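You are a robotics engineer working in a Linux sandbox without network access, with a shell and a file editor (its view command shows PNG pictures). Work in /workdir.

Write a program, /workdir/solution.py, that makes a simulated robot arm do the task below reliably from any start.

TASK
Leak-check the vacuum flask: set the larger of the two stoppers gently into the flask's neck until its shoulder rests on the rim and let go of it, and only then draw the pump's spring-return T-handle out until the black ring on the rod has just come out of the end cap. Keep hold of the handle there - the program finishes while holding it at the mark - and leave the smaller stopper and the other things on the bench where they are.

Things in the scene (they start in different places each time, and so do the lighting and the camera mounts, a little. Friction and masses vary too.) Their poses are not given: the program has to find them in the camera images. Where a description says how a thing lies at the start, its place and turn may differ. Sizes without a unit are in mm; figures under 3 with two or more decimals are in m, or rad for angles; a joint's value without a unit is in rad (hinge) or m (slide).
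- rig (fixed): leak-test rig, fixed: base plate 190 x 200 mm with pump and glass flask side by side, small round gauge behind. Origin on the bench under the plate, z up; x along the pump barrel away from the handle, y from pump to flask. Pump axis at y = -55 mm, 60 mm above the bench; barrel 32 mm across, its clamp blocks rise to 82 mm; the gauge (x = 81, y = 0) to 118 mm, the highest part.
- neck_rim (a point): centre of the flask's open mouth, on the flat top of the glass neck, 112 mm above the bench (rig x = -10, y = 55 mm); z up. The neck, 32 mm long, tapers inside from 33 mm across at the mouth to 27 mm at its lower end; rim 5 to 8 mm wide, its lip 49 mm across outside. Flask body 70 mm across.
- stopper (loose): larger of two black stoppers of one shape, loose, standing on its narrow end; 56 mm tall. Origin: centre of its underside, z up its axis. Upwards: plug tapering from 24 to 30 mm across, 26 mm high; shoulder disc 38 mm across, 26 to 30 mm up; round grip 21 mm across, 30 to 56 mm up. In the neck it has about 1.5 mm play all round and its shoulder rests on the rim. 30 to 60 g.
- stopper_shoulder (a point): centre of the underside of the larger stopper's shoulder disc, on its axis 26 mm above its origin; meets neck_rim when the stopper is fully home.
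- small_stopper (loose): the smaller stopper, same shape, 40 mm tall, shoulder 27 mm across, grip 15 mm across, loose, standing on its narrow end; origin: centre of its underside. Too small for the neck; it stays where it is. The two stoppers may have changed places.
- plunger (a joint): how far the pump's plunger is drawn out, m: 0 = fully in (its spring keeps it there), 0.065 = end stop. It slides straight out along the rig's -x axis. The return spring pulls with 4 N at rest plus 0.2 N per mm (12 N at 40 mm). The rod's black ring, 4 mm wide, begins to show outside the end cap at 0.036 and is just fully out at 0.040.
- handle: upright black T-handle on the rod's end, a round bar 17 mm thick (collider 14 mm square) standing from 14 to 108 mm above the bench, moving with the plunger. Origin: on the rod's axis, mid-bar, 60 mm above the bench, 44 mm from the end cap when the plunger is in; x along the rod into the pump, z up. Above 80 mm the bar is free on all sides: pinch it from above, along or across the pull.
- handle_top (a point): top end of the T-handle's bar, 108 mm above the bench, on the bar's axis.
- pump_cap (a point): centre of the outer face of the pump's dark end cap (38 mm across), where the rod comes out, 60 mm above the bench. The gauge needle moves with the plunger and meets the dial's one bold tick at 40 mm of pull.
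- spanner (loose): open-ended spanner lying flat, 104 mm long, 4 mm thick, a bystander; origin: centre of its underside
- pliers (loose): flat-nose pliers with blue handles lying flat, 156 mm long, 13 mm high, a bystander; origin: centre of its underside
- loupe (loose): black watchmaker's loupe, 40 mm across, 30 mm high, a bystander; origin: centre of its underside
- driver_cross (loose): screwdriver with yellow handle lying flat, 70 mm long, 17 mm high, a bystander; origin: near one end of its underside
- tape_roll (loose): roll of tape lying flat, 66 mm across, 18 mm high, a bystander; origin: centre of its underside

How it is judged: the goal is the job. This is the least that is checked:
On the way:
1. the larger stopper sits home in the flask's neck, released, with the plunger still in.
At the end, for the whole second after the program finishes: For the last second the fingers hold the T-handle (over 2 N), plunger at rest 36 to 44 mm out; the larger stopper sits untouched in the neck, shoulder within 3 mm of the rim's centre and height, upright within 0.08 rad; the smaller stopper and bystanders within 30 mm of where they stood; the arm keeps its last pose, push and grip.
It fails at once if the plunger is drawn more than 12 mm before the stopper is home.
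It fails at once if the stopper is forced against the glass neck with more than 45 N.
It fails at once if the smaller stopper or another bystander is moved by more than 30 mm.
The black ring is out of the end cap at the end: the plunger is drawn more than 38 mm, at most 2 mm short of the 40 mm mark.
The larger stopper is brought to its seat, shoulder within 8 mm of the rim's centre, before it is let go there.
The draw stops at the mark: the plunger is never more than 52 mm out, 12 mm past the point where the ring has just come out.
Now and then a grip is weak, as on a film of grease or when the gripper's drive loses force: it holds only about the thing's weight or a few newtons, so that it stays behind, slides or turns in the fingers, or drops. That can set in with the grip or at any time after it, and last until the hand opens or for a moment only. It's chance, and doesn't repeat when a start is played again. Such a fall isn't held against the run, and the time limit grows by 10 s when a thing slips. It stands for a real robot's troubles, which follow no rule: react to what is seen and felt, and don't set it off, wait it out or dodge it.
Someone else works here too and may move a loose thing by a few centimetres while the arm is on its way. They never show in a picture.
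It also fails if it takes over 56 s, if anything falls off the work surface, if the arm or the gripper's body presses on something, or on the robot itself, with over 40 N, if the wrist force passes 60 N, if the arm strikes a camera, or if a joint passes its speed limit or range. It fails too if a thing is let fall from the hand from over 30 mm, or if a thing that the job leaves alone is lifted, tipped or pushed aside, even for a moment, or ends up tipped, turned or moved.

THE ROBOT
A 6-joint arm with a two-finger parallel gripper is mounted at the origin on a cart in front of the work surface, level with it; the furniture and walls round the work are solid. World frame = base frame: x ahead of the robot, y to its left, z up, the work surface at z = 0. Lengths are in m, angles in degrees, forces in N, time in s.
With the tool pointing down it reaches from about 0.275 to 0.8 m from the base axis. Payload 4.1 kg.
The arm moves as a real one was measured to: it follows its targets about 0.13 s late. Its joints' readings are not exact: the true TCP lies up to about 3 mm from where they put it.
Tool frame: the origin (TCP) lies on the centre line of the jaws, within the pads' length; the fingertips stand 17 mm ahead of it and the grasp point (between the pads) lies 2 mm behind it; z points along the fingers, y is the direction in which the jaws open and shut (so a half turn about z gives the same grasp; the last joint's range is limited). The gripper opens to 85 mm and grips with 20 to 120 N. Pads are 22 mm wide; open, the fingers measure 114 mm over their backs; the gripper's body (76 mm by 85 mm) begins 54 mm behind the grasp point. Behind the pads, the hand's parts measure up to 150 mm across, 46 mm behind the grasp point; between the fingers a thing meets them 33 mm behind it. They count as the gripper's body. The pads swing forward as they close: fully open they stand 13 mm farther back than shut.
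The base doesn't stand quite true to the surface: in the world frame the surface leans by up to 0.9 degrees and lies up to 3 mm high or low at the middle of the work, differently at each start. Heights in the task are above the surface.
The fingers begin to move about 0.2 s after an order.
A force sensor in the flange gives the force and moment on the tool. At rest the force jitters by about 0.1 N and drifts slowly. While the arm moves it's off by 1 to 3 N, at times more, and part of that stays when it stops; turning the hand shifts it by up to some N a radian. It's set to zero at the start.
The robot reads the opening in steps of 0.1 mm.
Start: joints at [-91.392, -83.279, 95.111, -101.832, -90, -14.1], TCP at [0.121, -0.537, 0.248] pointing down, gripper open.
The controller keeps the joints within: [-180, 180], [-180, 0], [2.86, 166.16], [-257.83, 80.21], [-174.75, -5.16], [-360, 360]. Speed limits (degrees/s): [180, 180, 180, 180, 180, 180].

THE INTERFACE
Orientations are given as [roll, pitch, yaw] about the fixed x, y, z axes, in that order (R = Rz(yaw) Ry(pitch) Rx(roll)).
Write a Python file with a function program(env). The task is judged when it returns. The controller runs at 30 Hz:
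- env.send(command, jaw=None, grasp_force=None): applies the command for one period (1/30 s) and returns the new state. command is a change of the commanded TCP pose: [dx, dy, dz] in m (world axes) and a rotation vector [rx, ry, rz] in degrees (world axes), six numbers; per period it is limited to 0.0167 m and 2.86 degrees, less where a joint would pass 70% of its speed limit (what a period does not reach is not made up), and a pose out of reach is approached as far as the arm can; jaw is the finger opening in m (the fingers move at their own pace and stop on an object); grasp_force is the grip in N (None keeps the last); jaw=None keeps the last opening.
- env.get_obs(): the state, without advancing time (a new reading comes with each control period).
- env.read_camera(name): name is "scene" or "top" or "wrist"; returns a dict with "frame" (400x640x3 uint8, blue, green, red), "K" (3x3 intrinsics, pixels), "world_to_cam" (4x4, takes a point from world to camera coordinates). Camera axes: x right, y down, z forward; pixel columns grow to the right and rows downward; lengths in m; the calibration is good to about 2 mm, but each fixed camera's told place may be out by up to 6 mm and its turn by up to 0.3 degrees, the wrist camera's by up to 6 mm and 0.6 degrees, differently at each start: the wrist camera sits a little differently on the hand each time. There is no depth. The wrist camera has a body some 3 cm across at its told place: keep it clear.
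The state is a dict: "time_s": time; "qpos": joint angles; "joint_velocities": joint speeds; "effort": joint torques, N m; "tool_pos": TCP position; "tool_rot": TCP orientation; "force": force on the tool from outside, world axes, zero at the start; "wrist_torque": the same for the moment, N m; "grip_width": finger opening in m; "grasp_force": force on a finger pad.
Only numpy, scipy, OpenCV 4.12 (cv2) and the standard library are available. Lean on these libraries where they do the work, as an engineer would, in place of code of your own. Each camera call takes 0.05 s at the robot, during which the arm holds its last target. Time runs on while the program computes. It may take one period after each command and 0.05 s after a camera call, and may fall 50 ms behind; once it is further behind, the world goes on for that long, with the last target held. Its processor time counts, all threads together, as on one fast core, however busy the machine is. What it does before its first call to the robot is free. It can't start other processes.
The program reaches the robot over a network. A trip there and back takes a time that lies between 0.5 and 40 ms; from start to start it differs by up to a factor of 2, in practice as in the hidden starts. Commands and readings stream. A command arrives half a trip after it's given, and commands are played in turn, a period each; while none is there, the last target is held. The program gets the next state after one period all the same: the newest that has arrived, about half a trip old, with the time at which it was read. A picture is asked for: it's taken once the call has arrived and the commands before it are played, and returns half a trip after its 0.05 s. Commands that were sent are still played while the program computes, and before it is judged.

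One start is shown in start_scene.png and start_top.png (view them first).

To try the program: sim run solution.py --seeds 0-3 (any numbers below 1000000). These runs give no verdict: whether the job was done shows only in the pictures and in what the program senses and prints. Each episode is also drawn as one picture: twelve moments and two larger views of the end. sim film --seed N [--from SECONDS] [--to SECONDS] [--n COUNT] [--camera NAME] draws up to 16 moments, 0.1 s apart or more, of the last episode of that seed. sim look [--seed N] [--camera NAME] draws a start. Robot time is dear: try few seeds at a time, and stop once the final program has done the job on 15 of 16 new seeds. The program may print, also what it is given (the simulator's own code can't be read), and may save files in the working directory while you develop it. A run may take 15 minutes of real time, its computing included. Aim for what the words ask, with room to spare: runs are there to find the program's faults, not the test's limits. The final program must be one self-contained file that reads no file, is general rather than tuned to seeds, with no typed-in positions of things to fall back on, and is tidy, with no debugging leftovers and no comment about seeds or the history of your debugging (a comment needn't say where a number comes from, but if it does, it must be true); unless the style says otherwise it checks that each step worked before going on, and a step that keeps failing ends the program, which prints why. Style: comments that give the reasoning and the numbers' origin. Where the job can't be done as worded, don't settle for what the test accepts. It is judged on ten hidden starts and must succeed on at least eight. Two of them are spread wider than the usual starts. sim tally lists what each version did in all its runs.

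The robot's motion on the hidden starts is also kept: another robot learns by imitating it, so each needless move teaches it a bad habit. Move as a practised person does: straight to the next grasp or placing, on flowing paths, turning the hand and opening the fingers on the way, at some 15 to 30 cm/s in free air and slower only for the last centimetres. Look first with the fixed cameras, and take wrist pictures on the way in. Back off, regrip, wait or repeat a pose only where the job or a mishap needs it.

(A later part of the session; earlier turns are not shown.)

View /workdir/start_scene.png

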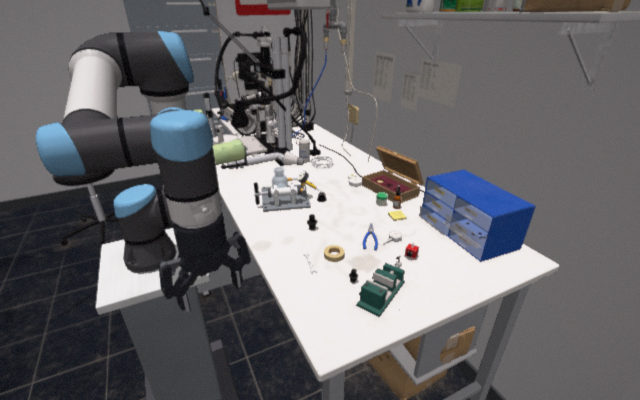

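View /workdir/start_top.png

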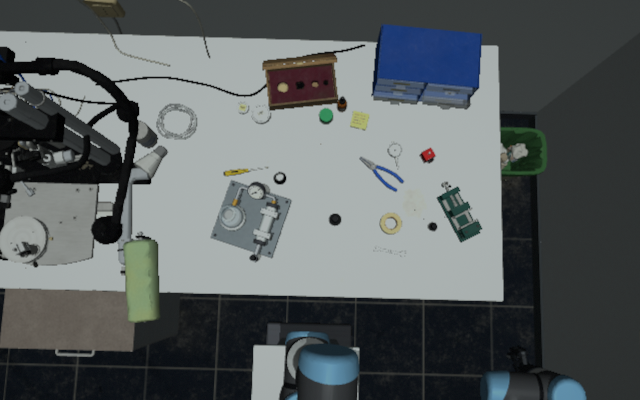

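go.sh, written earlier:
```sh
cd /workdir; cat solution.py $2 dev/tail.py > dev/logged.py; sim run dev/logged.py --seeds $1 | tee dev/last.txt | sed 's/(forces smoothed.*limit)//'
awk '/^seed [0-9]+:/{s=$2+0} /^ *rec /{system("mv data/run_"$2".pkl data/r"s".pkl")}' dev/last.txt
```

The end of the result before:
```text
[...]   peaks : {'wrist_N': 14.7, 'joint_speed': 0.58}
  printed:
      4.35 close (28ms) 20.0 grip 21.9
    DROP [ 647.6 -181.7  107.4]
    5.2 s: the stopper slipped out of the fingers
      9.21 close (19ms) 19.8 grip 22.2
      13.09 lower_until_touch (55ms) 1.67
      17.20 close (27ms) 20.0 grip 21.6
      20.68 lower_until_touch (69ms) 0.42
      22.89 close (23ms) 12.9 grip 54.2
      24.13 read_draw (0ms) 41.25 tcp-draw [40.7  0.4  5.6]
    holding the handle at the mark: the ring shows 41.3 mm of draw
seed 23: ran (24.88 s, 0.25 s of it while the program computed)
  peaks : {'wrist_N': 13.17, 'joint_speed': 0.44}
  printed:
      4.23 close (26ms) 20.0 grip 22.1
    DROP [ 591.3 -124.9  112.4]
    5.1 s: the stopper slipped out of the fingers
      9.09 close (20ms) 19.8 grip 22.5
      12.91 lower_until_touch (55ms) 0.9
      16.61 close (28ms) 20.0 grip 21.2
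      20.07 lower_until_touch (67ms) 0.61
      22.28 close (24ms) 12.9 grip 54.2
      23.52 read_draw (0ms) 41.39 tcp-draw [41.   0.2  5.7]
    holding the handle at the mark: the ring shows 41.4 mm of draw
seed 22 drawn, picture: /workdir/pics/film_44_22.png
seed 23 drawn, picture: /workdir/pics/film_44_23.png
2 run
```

```bash
cd /workdir; PYTHONPATH=dev python3 - <<'E'
from ed import *
between("        agreement, seen = fit_stopper(view, carried","        seen = carried(np.linalg.inv",'''        shoulder, axis = carried(view.hand, self.held)
        fits = []
        for slide in np.array([0, 7, 14, 19, -5]) * MM:  # as far as the grip can move in the pads
            fits.append(fit_stopper(view, Stopper(shoulder - slide * axis, axis),
                                    (0.5 * MM * across, 8 * MM * ahead), (0.1 * jaws,), (10, 5, 2)))
            if fits[-1][0] > 0.85:
                break
        agreement, seen = max(fits, key=lambda fit: fit[0])
''')
between("        # A picture tells height less","    # ---- picking",'''        # Seated stoppers measure within 2 mm of the rim's centre; one caught on the rim stands far higher.
        off = np.linalg.norm(stopper.shoulder - self.on_rig(NECK))
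        return off < 4.5 * MM and stopper.axis[2] > np.cos(np.radians(10))

''')
rep("dark_things(top, 14)","dark_things(top, 18)")
E
cat > dev/x_slide.py <<'E'

_cl=LeakCheck.close_on;_n=[0]
def _cl2(self,name,w,s):
    if not _n[0]:
        _n[0]=1;self.arm.move(backed(self.arm.target,.013));self.arm.settle()
    _cl(self,name,w,s)
LeakCheck.close_on=_cl2
E
bash dev/go.sh 24,25 dev/x_slide.py | grep -v 'rec \|sight_rig'
cat > dev/t9.py <<'E'
from rp import *
for seed in range(26):
    C=[e for e in pickle.load(open(f'data/r{seed}.pkl','rb')) if e[0]=='cam'];top,sc=View(C[0][1]),View(C[1][1]);L=[]
    for k,pl in enumerate(dark_things(top,18)):
        a,s=match_stopper(top,standing(pl),.008);b,s2=match_stopper(sc,s,.018)
        col=patch(top.frame[...,2].astype('f4')-top.frame[...,0],top.project(s.shoulder),1,4).mean()
        L.append((round(a,2),round(b,2),k,int(col)))
    print(seed,sorted(L,key=lambda l:-l[0]-l[1])[:3])
E
python3 dev/t9.py
```

```text
seed 24: ran (13.07 s, 0.19 s of it while the program computed)
  peaks : {'wrist_N': 13.32, 'joint_speed': 0.23}; upsets: ['stopper was moved 35 mm at 2.3 s']
  printed:
      2.98 fit_stopper (7ms) 1.00 [ 525.2 -119.    25.6] d[ 0.7  0.3 -0.4] ax[ 0.   0.  57.3]
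      3.42 fit_stopper (7ms) 0.98 [ 525.  -119.1   25.3] d[ 0.3 -0.  -0.3] ax[ 0.   0.  57.3]
      4.99 close (26ms) 19.2 grip 19.5
      6.31 fit_stopper (7ms) 0.98 [579.8  31.1 188.1] d[  0.   -0.  -13.1] ax[-0.  -1.1 57.3]
      6.96 fit_stopper (7ms) 0.98 [614.7 110.3 156.7] d[-0.   0.  -0.3] ax[ 0.  -0.1 57.3]
      8.22 lower_until_touch (70ms) 0.34
      8.81 fit_stopper (8ms) 0.89 [616.2 109.7 114.1] d[-0.1  0.2 -0.9] ax[ 0.   0.  57.3]
      10.47 close (24ms) 12.9 grip 54.2
      11.70 read_draw (0ms) 41.65 tcp-draw [40.9  0.4  5.9]
    holding the handle at the mark: the ring shows 41.7 mm of draw
seed 25: ran (13.76 s, 0.17 s of it while the program computed)
  peaks : {'wrist_N': 22.96, 'joint_speed': 0.24}
  printed:
      2.38 fit_stopper (7ms) 0.99 [ 482.7 -272.8   28.5] d[-0.1 -0.9  2.5] ax[ 0.   0.  57.3]
      2.74 fit_stopper (4ms) 0.98 [ 482.7 -272.7   28.6] d[0.1 0.2 0.1] ax[ 0.   0.  57.3]
      4.34 close (26ms) 19.2 grip 19.5
      6.04 fit_stopper (10ms) 1.00 [561.6 -12.2 187. ] d[  0.    0.2 -13.5] ax[ 0.   0.1 57.3]
      6.71 fit_stopper (6ms) 1.00 [594.1  79.3 155.3] d[ 0.   0.6 -0.4] ax[-0.1 -0.8 57.3]
      8.78 lower_until_touch (113ms) None
      8.87 fit_stopper (10ms) 0.88 [596.9  81.2 110.6] d[0.  0.5 7.5] ax[-0.   0.  57.3]
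      9.49 fit_stopper (11ms) 0.97 [597.   80.8 111.5] d[-0.2 -0.6  0.6] ax[ 0.   0.  57.3]
      11.12 close (24ms) 12.9 grip 53.9
      12.38 read_draw (0ms) 41.0 tcp-draw [41.   0.2  6.5]
    holding the handle at the mark: the ring shows 41.0 mm of draw
seed 24 drawn, picture: /workdir/pics/film_46_24.png
seed 25 drawn, picture: /workdir/pics/film_46_25.png
2 run
0 [(0.96, 0.92, 0, -1), (0.74, 0.77, 6, 75), (0.69, 0.72, 1, 0)]
1 [(0.94, 0.91, 0, 0), (0.69, 0.67, 2, 3), (0.7, 0.63, 1, 2)]
2 [(0.93, 0.85, 0, -1), (0.69, 0.7, 2, 0), (0.71, 0.65, 1, 0)]
3 [(0.96, 0.92, 0, -2), (0.75, 0.75, 6, 77), (0.68, 0.67, 2, -1)]
4 [(0.95, 0.96, 0, -2), (0.71, 0.78, 7, 89), (0.66, 0.69, 1, -3)]
5 [(0.92, 0.91, 0, 0), (0.71, 0.73, 6, 86), (0.71, 0.59, 5, -18)]
6 [(0.98, 0.95, 0, -3), (0.78, 0.78, 3, 59), (0.74, 0.68, 1, -3)]
7 [(0.96, 0.95, 0, -1), (0.73, 0.78, 7, 72), (0.68, 0.71, 1, -1)]
8 [(0.95, 0.94, 0, 0), (0.72, 0.76, 6, 93), (0.65, 0.7, 1, -3)]
9 [(0.93, 0.9, 0, -1), (0.73, 0.76, 6, 76), (0.7, 0.62, 1, -1)]
10 [(0.98, 0.89, 0, 0), (0.74, 0.74, 2, 80), (0.75, 0.67, 1, 1)]
11 [(0.94, 0.91, 0, -2), (0.76, 0.73, 7, 69), (0.67, 0.69, 13, -9)]
12 [(0.95, 0.89, 0, -2), (0.73, 0.74, 6, 82), (0.72, 0.6, 5, -18)]
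13 [(0.98, 0.91, 0, -2), (0.78, 0.74, 2, 58), (0.71, 0.68, 4, -1)]
14 [(0.95, 0.95, 0, -1), (0.71, 0.73, 6, 80), (0.69, 0.59, 1, 0)]
15 [(0.96, 0.91, 0, -2), (0.72, 0.69, 3, 71), (0.71, 0.61, 1, -2)]
16 [(0.95, 0.86, 0, -3), (0.75, 0.74, 6, 78), (0.7, 0.64, 1, -1)]
17 [(0.96, 0.91, 0, 2), (0.75, 0.74, 2, 56), (0.72, 0.68, 4, 7)]
18 [(0.96, 0.94, 0, -1), (0.76, 0.74, 7, 77), (0.63, 0.69, 1, 0)]
19 [(0.96, 0.92, 0, -1), (0.72, 0.6, 2, -18), (0.67, 0.56, 9, -25)]
20 [(0.92, 0.94, 6, 0), (0.72, 0.67, 1, 0), (0.67, 0.63, 0, 0)]
21 [(0.95, 0.9, 0, -3), (0.75, 0.69, 5, -3), (0.73, 0.7, 3, 61)]
22 [(0.95, 0.95, 0, -1), (0.75, 0.77, 7, 92), (0.64, 0.73, 1, -1)]
23 [(0.94, 0.94, 0, 0), (0.71, 0.72, 2, 2), (0.64, 0.69, 1, 2)]
24 [(0.97, 0.86, 2, -3), (0.69, 0.55, 9, -19), (0.64, 0.59, 6, -11)]
25 [(0.97, 0.91, 0, 0), (0.76, 0.74, 3, 54), (0.69, 0.61, 4, -10)]
```

```bash
cd /workdir; python3 dev/tr.py 25 7.6 9.2 3; python3 dev/tr.py 25 10.9 11.3 1
```

```text
7.61 [596.8  80.4 158.8] [-0.5 -0.5  0.1] 19.2 19.6
7.71 [596.8  80.4 155.6] [-0.2  0.6 -0.6] 19.2 19.6
7.81 [596.8  80.4 153.6] [-0.5  0.6  0.6] 19.2 19.6
7.91 [596.8  80.4 152.4] [-1.1 -0.2  0.5] 19.2 19.6
8.01 [596.9  80.4 151.5] [-1.   0.6  3.5] 19.2 20.4
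8.11 [596.9  80.4 150.6] [-1.1  0.8  3.8] 19.2 22.4
8.21 [596.9  80.4 149.6] [-1.5  1.   4.5] 19.2 24.4
8.31 [596.9  80.4 148.7] [-0.8  1.1  4. ] 19.2 26.3
8.41 [596.9  80.4 147.7] [-1.3  1.1  2.9] 19.5 21.5
8.51 [596.9  80.4 146.7] [-1.6  1.   2.9] 19.7 20.6
8.61 [596.9  80.4 145.7] [-2.1  0.6  2.9] 19.7 20.6
8.71 [596.9  80.4 144.7] [-1.7  0.5  3.5] 19.8 20.6
8.90 [596.9  80.4 143.4] [-6.2  0.2 13.3] 19.8 21.6
9.00 [597.   80.4 143.3] [-7.8 -0.2 16.9] 19.8 22.0
9.10 [597.   80.3 143.1] [-10.5  -0.2  23.3] 19.8 22.6
9.20 [596.8  80.4 141.7] [-0.1  0.3  0.6] 32.0 0.0
10.93 [485.7 -20.2 102.3] [-0.9  0.4  1.1] 28.0 0.0
10.96 [485.7 -20.2 101.9] [-1.   0.7  1.1] 22.9 0.0
10.99 [485.8 -20.2 101.7] [4.9 0.6 4.2] 18.1 2.3
11.03 [486.2 -20.2 101.8] [ 0.4  1.3 12.8] 13.2 33.0
11.06 [486.4 -20.2 101.9] [3.6 1.2 6.6] 12.9 53.8
11.09 [486.4 -20.2 101.9] [3.  1.3 7.4] 12.9 53.9
11.12 [486.4 -20.2 101.9] [3.  1.3 7.2] 12.9 53.9
11.25 [486.4 -20.3 101.9] [3.4 1.1 7.5] 12.9 54.0
11.28 [486.4 -20.2 101.9] [2.8 1.4 7.4] 12.9 54.0
```

```bash
cd /workdir; PYTHONPATH=dev python3 - <<'E'
from ed import *
rep("""                    return arm.position[2] - goal[2]
        return None""","""                    return arm.position[2] - goal[2]
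        arm.halt()
        return None""")
rep("is stopped at about 13 N","is stopped at about 15 N")
rep("""        if from_top > 0.6 and from_top + from_side > best_score:
            best_score, best = from_top + from_side, stopper""","""        score = 3 * from_top + from_side  # from the side, other things can get in the way
        if from_top > 0.6 and score > best_score:
            best_score, best = score, stopper""")
rep("Pixels per metre","Pixels per metre")
rep("""    body, flange, camera, wrist = [0, 0, -90, 45], [0, 0, -160, 50], [80, 10, -125, 25], [0, 0, -WRIST_BACK / MM, 70]
""","""    body, flange = [0, 0, -90, 45], [0, 0, -160, 50]
    camera, wrist = [80, 10, -125, 25], [0, 0, -WRIST_BACK / MM, 70]
""")
rep("""            grasp = self.grasp_pose(*grasp[3:]) if moved < 8 * MM else self.choose_grasp()
            if moved < 8 * MM:
                break
""","""            if moved < 8 * MM:  # little enough to take out on the way down
                grasp = self.grasp_pose(*grasp[3:])
                break
            grasp = self.choose_grasp()
""")
E
sim run solution.py --seeds 100-107 | sed 's/(forces smoothed.*limit)//'
```

```text
seed 100: ran (12.73 s, 0.13 s of it while the program computed)
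  peaks : {'wrist_N': 13.75, 'joint_speed': 0.22}
  printed:
    holding the handle at the mark: the ring shows 41.6 mm of draw
seed 101: ran (12.43 s, 0.12 s of it while the program computed)
  peaks : {'wrist_N': 14.87, 'joint_speed': 0.19}
  printed:
    holding the handle at the mark: the ring shows 41.5 mm of draw
seed 102: ran (13.33 s, 0.12 s of it while the program computed)
  peaks : {'wrist_N': 17.81, 'joint_speed': 0.24}; upsets: ['stopper was moved 26 mm at 2.4 s']
  printed:
    holding the handle at the mark: the ring shows 41.0 mm of draw
seed 103: ran (13.13 s, 0.11 s of it while the program computed)
  peaks : {'wrist_N': 18.02, 'joint_speed': 0.18}; upsets: ['stopper was moved 18 mm at 2.0 s']
  printed:
    holding the handle at the mark: the ring shows 40.8 mm of draw
seed 104: ran (12.45 s, 0.1 s of it while the program computed)
  peaks : {'wrist_N': 14.26, 'joint_speed': 0.3}
  printed:
    holding the handle at the mark: the ring shows 41.6 mm of draw
seed 105: ran (12.69 s, 0.11 s of it while the program computed)
  peaks : {'wrist_N': 15.19, 'joint_speed': 0.23}; upsets: ['stopper was moved 29 mm at 2.0 s']
  printed:
    holding the handle at the mark: the ring shows 41.0 mm of draw
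seed 106: ran (12.49 s, 0.11 s of it while the program computed)
  peaks : {'wrist_N': 13.54, 'joint_speed': 0.21}
  printed:
    holding the handle at the mark: the ring shows 41.3 mm of draw
seed 107: ran (12.17 s, 0.12 s of it while the program computed)
  peaks : {'wrist_N': 12.94, 'joint_speed': 0.24}
  printed:
    holding the handle at the mark: the ring shows 41.2 mm of draw
seed 100 drawn, picture: /workdir/pics/film_54_100.png
seed 101 drawn, picture: /workdir/pics/film_54_101.png
seed 102 drawn, picture: /workdir/pics/film_54_102.png
seed 103 drawn, picture: /workdir/pics/film_54_103.png
seed 104 drawn, picture: /workdir/pics/film_54_104.png
seed 105 drawn, picture: /workdir/pics/film_54_105.png
seed 106 drawn, picture: /workdir/pics/film_54_106.png
seed 107 drawn, picture: /workdir/pics/film_54_107.png
8 run
```

```bash
cd /workdir; sim run solution.py --seeds 108-115 | sed 's/(forces smoothed.*limit)//'
```

View /workdir/pics/film_54_102.png

```text
seed 108: ran (13.11 s, 0.12 s of it while the program computed)
  peaks : {'wrist_N': 14.0, 'joint_speed': 0.22}; upsets: ['stopper was moved 27 mm at 2.2 s']
  printed:
    holding the handle at the mark: the ring shows 42.0 mm of draw
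seed 109: ran (12.87 s, 0.11 s of it while the program computed)
  peaks : {'wrist_N': 14.34, 'joint_speed': 0.26}
  printed:
    holding the handle at the mark: the ring shows 41.1 mm of draw
seed 110: ran (12.94 s, 0.12 s of it while the program computed)
  peaks : {'wrist_N': 14.95, 'joint_speed': 0.22}
  printed:
    holding the handle at the mark: the ring shows 41.7 mm of draw
seed 111: ran (12.06 s, 0.12 s of it while the program computed)
  peaks : {'wrist_N': 16.66, 'joint_speed': 0.2}
  printed:
    holding the handle at the mark: the ring shows 41.0 mm of draw
seed 112: ran (13.18 s, 0.1 s of it while the program computed)
  peaks : {'wrist_N': 16.58, 'joint_speed': 0.26}
  printed:
    holding the handle at the mark: the ring shows 40.9 mm of draw
seed 113: ran (12.26 s, 0.1 s of it while the program computed)
  peaks : {'wrist_N': 12.83, 'joint_speed': 0.22}
  printed:
    holding the handle at the mark: the ring shows 40.7 mm of draw
seed 114: ran (12.28 s, 0.1 s of it while the program computed)
  peaks : {'wrist_N': 18.77, 'joint_speed': 0.2}
  printed:
    holding the handle at the mark: the ring shows 41.6 mm of draw
seed 115: ran (12.33 s, 0.12 s of it while the program computed)
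  peaks : {'wrist_N': 15.83, 'joint_speed': 0.25}
  printed:
    holding the handle at the mark: the ring shows 40.8 mm of draw
seed 108 drawn, picture: /workdir/pics/film_62_108.png
seed 109 drawn, picture: /workdir/pics/film_62_109.png
seed 110 drawn, picture: /workdir/pics/film_62_110.png
seed 111 drawn, picture: /workdir/pics/film_62_111.png
seed 112 drawn, picture: /workdir/pics/film_62_112.png
seed 113 drawn, picture: /workdir/pics/film_62_113.png
seed 114 drawn, picture: /workdir/pics/film_62_114.png
seed 115 drawn, picture: /workdir/pics/film_62_115.png
8 run
```

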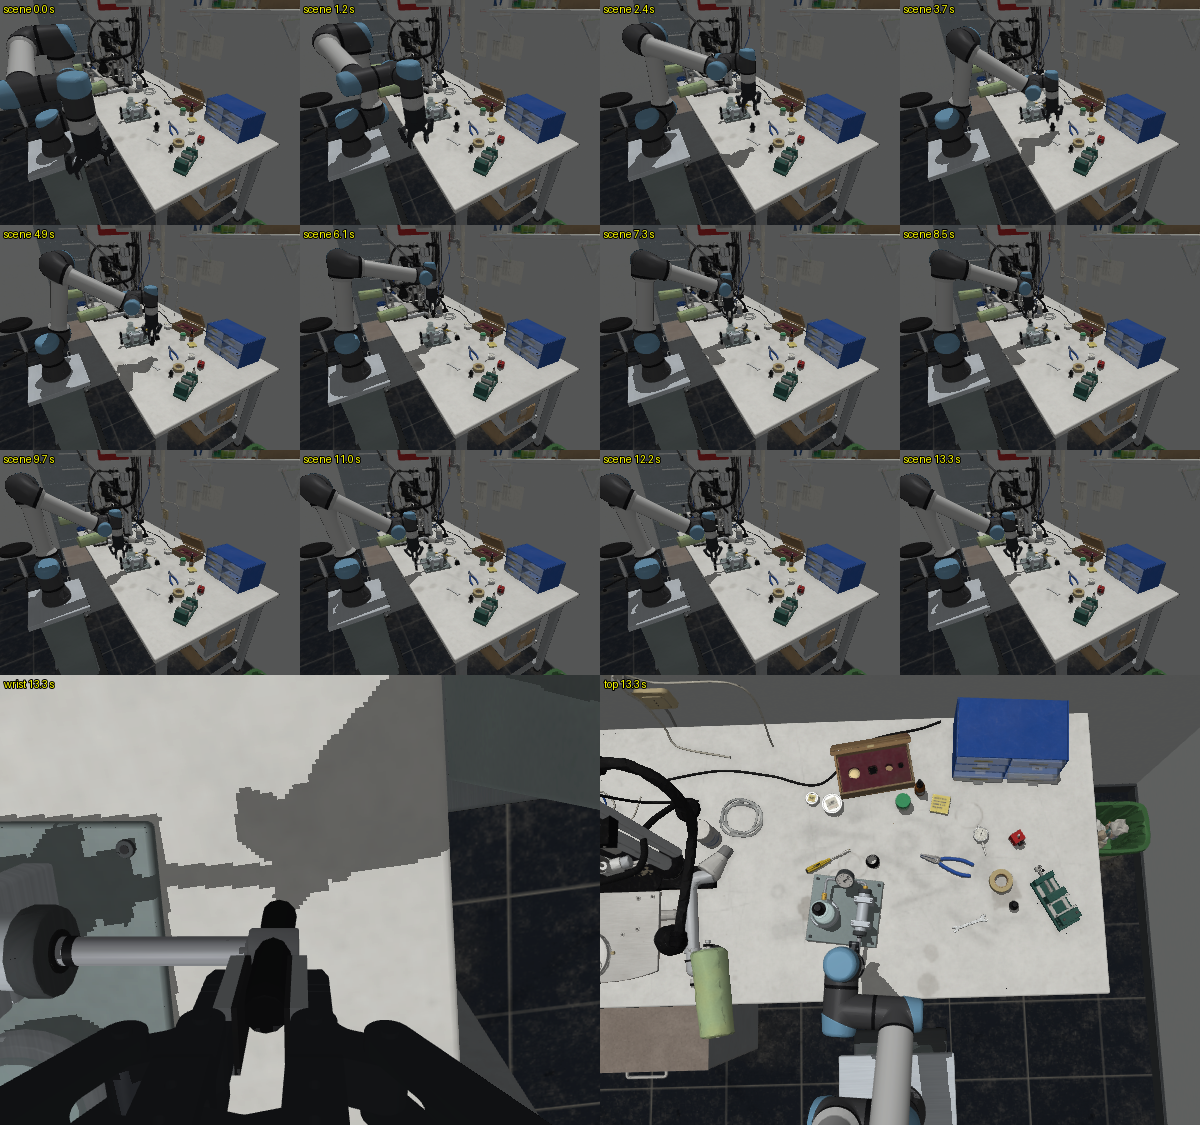

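```bash
cd /workdir; python3 - <<'E'
import cv2,glob,numpy as np
T=[]
for s in range(100,116):
    im=cv2.imread(glob.glob(f'pics/film_*_{s}.png')[0])
    w=cv2.resize((255*(im[870:1020,0:340]/255.)**.55).astype('u1'),(500,220),interpolation=cv2.INTER_CUBIC)
    t=cv2.resize(im[820:1010,750:1090],(500,280),interpolation=cv2.INTER_CUBIC)
    T.append(cv2.putText(np.vstack([w,t]),str(s),(440,20),0,.7,(0,0,255),2))
cv2.imwrite('pics/a.png',np.vstack([np.hstack(T[i:i+4]) for i in range(0,16,4)]))
E
sim tally | tail -30; sed -n 1,70p solution.py; grep -n -i 'seed\|todo\|open(\|pickle' solution.py; wc -l solution.py
```

View /workdir/pics/a.png

```text
versions 1-2: 13 runs
version 3, dev/logged.py: 3 runs, on seeds 0-2; peak wrist force 30 N, highest fall 0 mm, largest shift of a thing to be left alone 0 mm
version 4, dev/logged.py: 6 runs, on seeds 2-7; peak wrist force 16 N, highest fall 0 mm, largest shift of a thing to be left alone 0 mm
version 5, dev/logged.py: 6 runs, on seeds 8-13; peak wrist force 40 N, highest fall 0 mm, largest shift of a thing to be left alone 0 mm
version 6, dev/logged.py: 1 runs, on seeds 6; peak wrist force 14 N, highest fall 0 mm, largest shift of a thing to be left alone 0 mm
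version 7, dev/logged.py: 1 runs, on seeds 6; peak wrist force 60 N, highest fall 0 mm, largest shift of a thing to be left alone 0 mm
version 8, dev/logged.py: 1 runs, on seeds 6; peak wrist force 29 N, highest fall 0 mm, largest shift of a thing to be left alone 0 mm
version 9, dev/logged.py: 4 runs, on seeds 14-17; peak wrist force 36 N, highest fall 146 mm, largest shift of a thing to be left alone 15 mm
version 10, dev/logged.py: 4 runs, on seeds 17-20; peak wrist force 20 N, highest fall 119 mm, largest shift of a thing to be left alone 0 mm
version 11, dev/logged.py: 3 runs, on seeds 19,21-22; peak wrist force 29 N, highest fall 93 mm, largest shift of a thing to be left alone 60 mm
version 12, dev/logged.py: 2 runs, on seeds 22-23; peak wrist force 15 N, highest fall 100 mm, largest shift of a thing to be left alone 1 mm
version 13, dev/logged.py: 2 runs, on seeds 24-25; peak wrist force 23 N, highest fall 0 mm, largest shift of a thing to be left alone 0 mm
version 14, solution.py as it stands: 16 runs, on seeds 100-115; peak wrist force 19 N, highest fall 0 mm, largest shift of a thing to be left alone 0 mm
"""Leak-check the vacuum flask: seat the larger stopper, then draw the pump to its mark.

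The fixed cameras place the rig and the stopper to about a centimetre.  The neck leaves
only 1.5 mm of play, so wrist pictures taken on the way in do the rest, after the wrist
camera's mount has been calibrated on the gripper's own pads.  The glass is too faint to
measure reliably; the neck is placed from crisp marks on the same rigid rig instead.

Units: m, degrees, N, s.  A hand pose is [x, y, z, yaw, lean]: yaw is the heading of the
hand's camera side, lean a tilt about the jaw axis (positive lowers the camera side).
"""
from collections import deque, namedtuple

import cv2
import numpy as np
from scipy.interpolate import BPoly
from scipy.optimize import least_squares
from scipy.spatial.transform import Rotation

cv2.setNumThreads(1)  # processor time of all threads is charged, so more of them gain nothing

MM = 1e-3
DT = 1 / 30
UP = np.array([0.0, 0.0, 1.0])

# Rig frame.  The neck and the pump's y and heights are from the task sheet; the pump's x,
# the plate's centre and the marks were triangulated from wrist pictures of the rig.
NECK = np.array([-10, 55, 112]) * MM
CAP = np.array([-64, -55, 60]) * MM
HANDLE_TOP = np.array([-108, -55, 108]) * MM
PLATE_CENTRE = np.array([5, 0, 11]) * MM
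PLATE_HALF = np.array([95, 100]) * MM
ROD_RADIUS = 6 * MM
# Dark round spots: the plate's four corner screws and the hub of the gauge's needle.
MARKS = np.array([[-78, -88, 15], [-78, 88, 15], [88, 88, 15], [88, -88, 15],
                  [75.5, -0.4, 97.6]]) * MM
# Upright cylinders (x, y, radius, height) round flask, gauge, handle and pump.
RIG_BULK = np.array([[-10, 55, 38, 112], [81, 0, 32, 118], [-108, -55, 10, 108]]
                    + [[x, -55, 30, 82] for x in (-50, -20, 10, 40)]) * MM

# The stopper's plug, disc and grip, each two (radius, height over the shoulder) circles.
# Fitted to wrist pictures: facets and chamfers keep the outline just inside the sheet's sizes.
STOPPER_PARTS = np.array([[[11.3, -25.3], [14.6, 0]], [[18.35, 0.7], [18.35, 3.5]],
                          [[10.1, 4], [9.9, 28.8]]]) * MM
PLUG_LENGTH = 26 * MM
DISC_RADIUS = 19 * MM
DISC_THICKNESS = 4 * MM
GRIP_WIDTH = 21 * MM
BAR_WIDTH = 14 * MM

RING_SHOWS = 36 * MM  # draw at which the ring's leading edge leaves the cap
RING_OUT = 40 * MM    # and at which it is fully out
DRAW = 41 * MM        # the aim: just past that, to cover the measuring error
# The jaws close this far out from the bar, so that whatever the arm's error they begin
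# the draw rather than jam the plunger against its stop.
HANDLE_LEAD = 4 * MM

PAD_HALF = 11 * MM
FINGERTIP = 17 * MM
WRIST_BACK = 0.26      # roughly, from the TCP to the wrist joints
STOPPER_JAW = 55 * MM  # 17 mm to spare on either side of the grip
HANDLE_JAW = 40 * MM   # clears both stopper and bar, and keeps the fingers short of the cap

STOPPER_SQUEEZE = 20   # ample for 0.6 N of weight, and lets the stopper slide if it is forced
HANDLE_SQUEEZE = 50    # several times the spring's 12 N, which tries to open the jaws

FAST = 0.28       # m/s in free air
LOWERING = 0.045  # m/s for the stopper's last centimetres
TRIES = 4

Stopper = namedtuple("Stopper", "shoulder axis")  # the axis points from plug to grip
1144 solution.py
```

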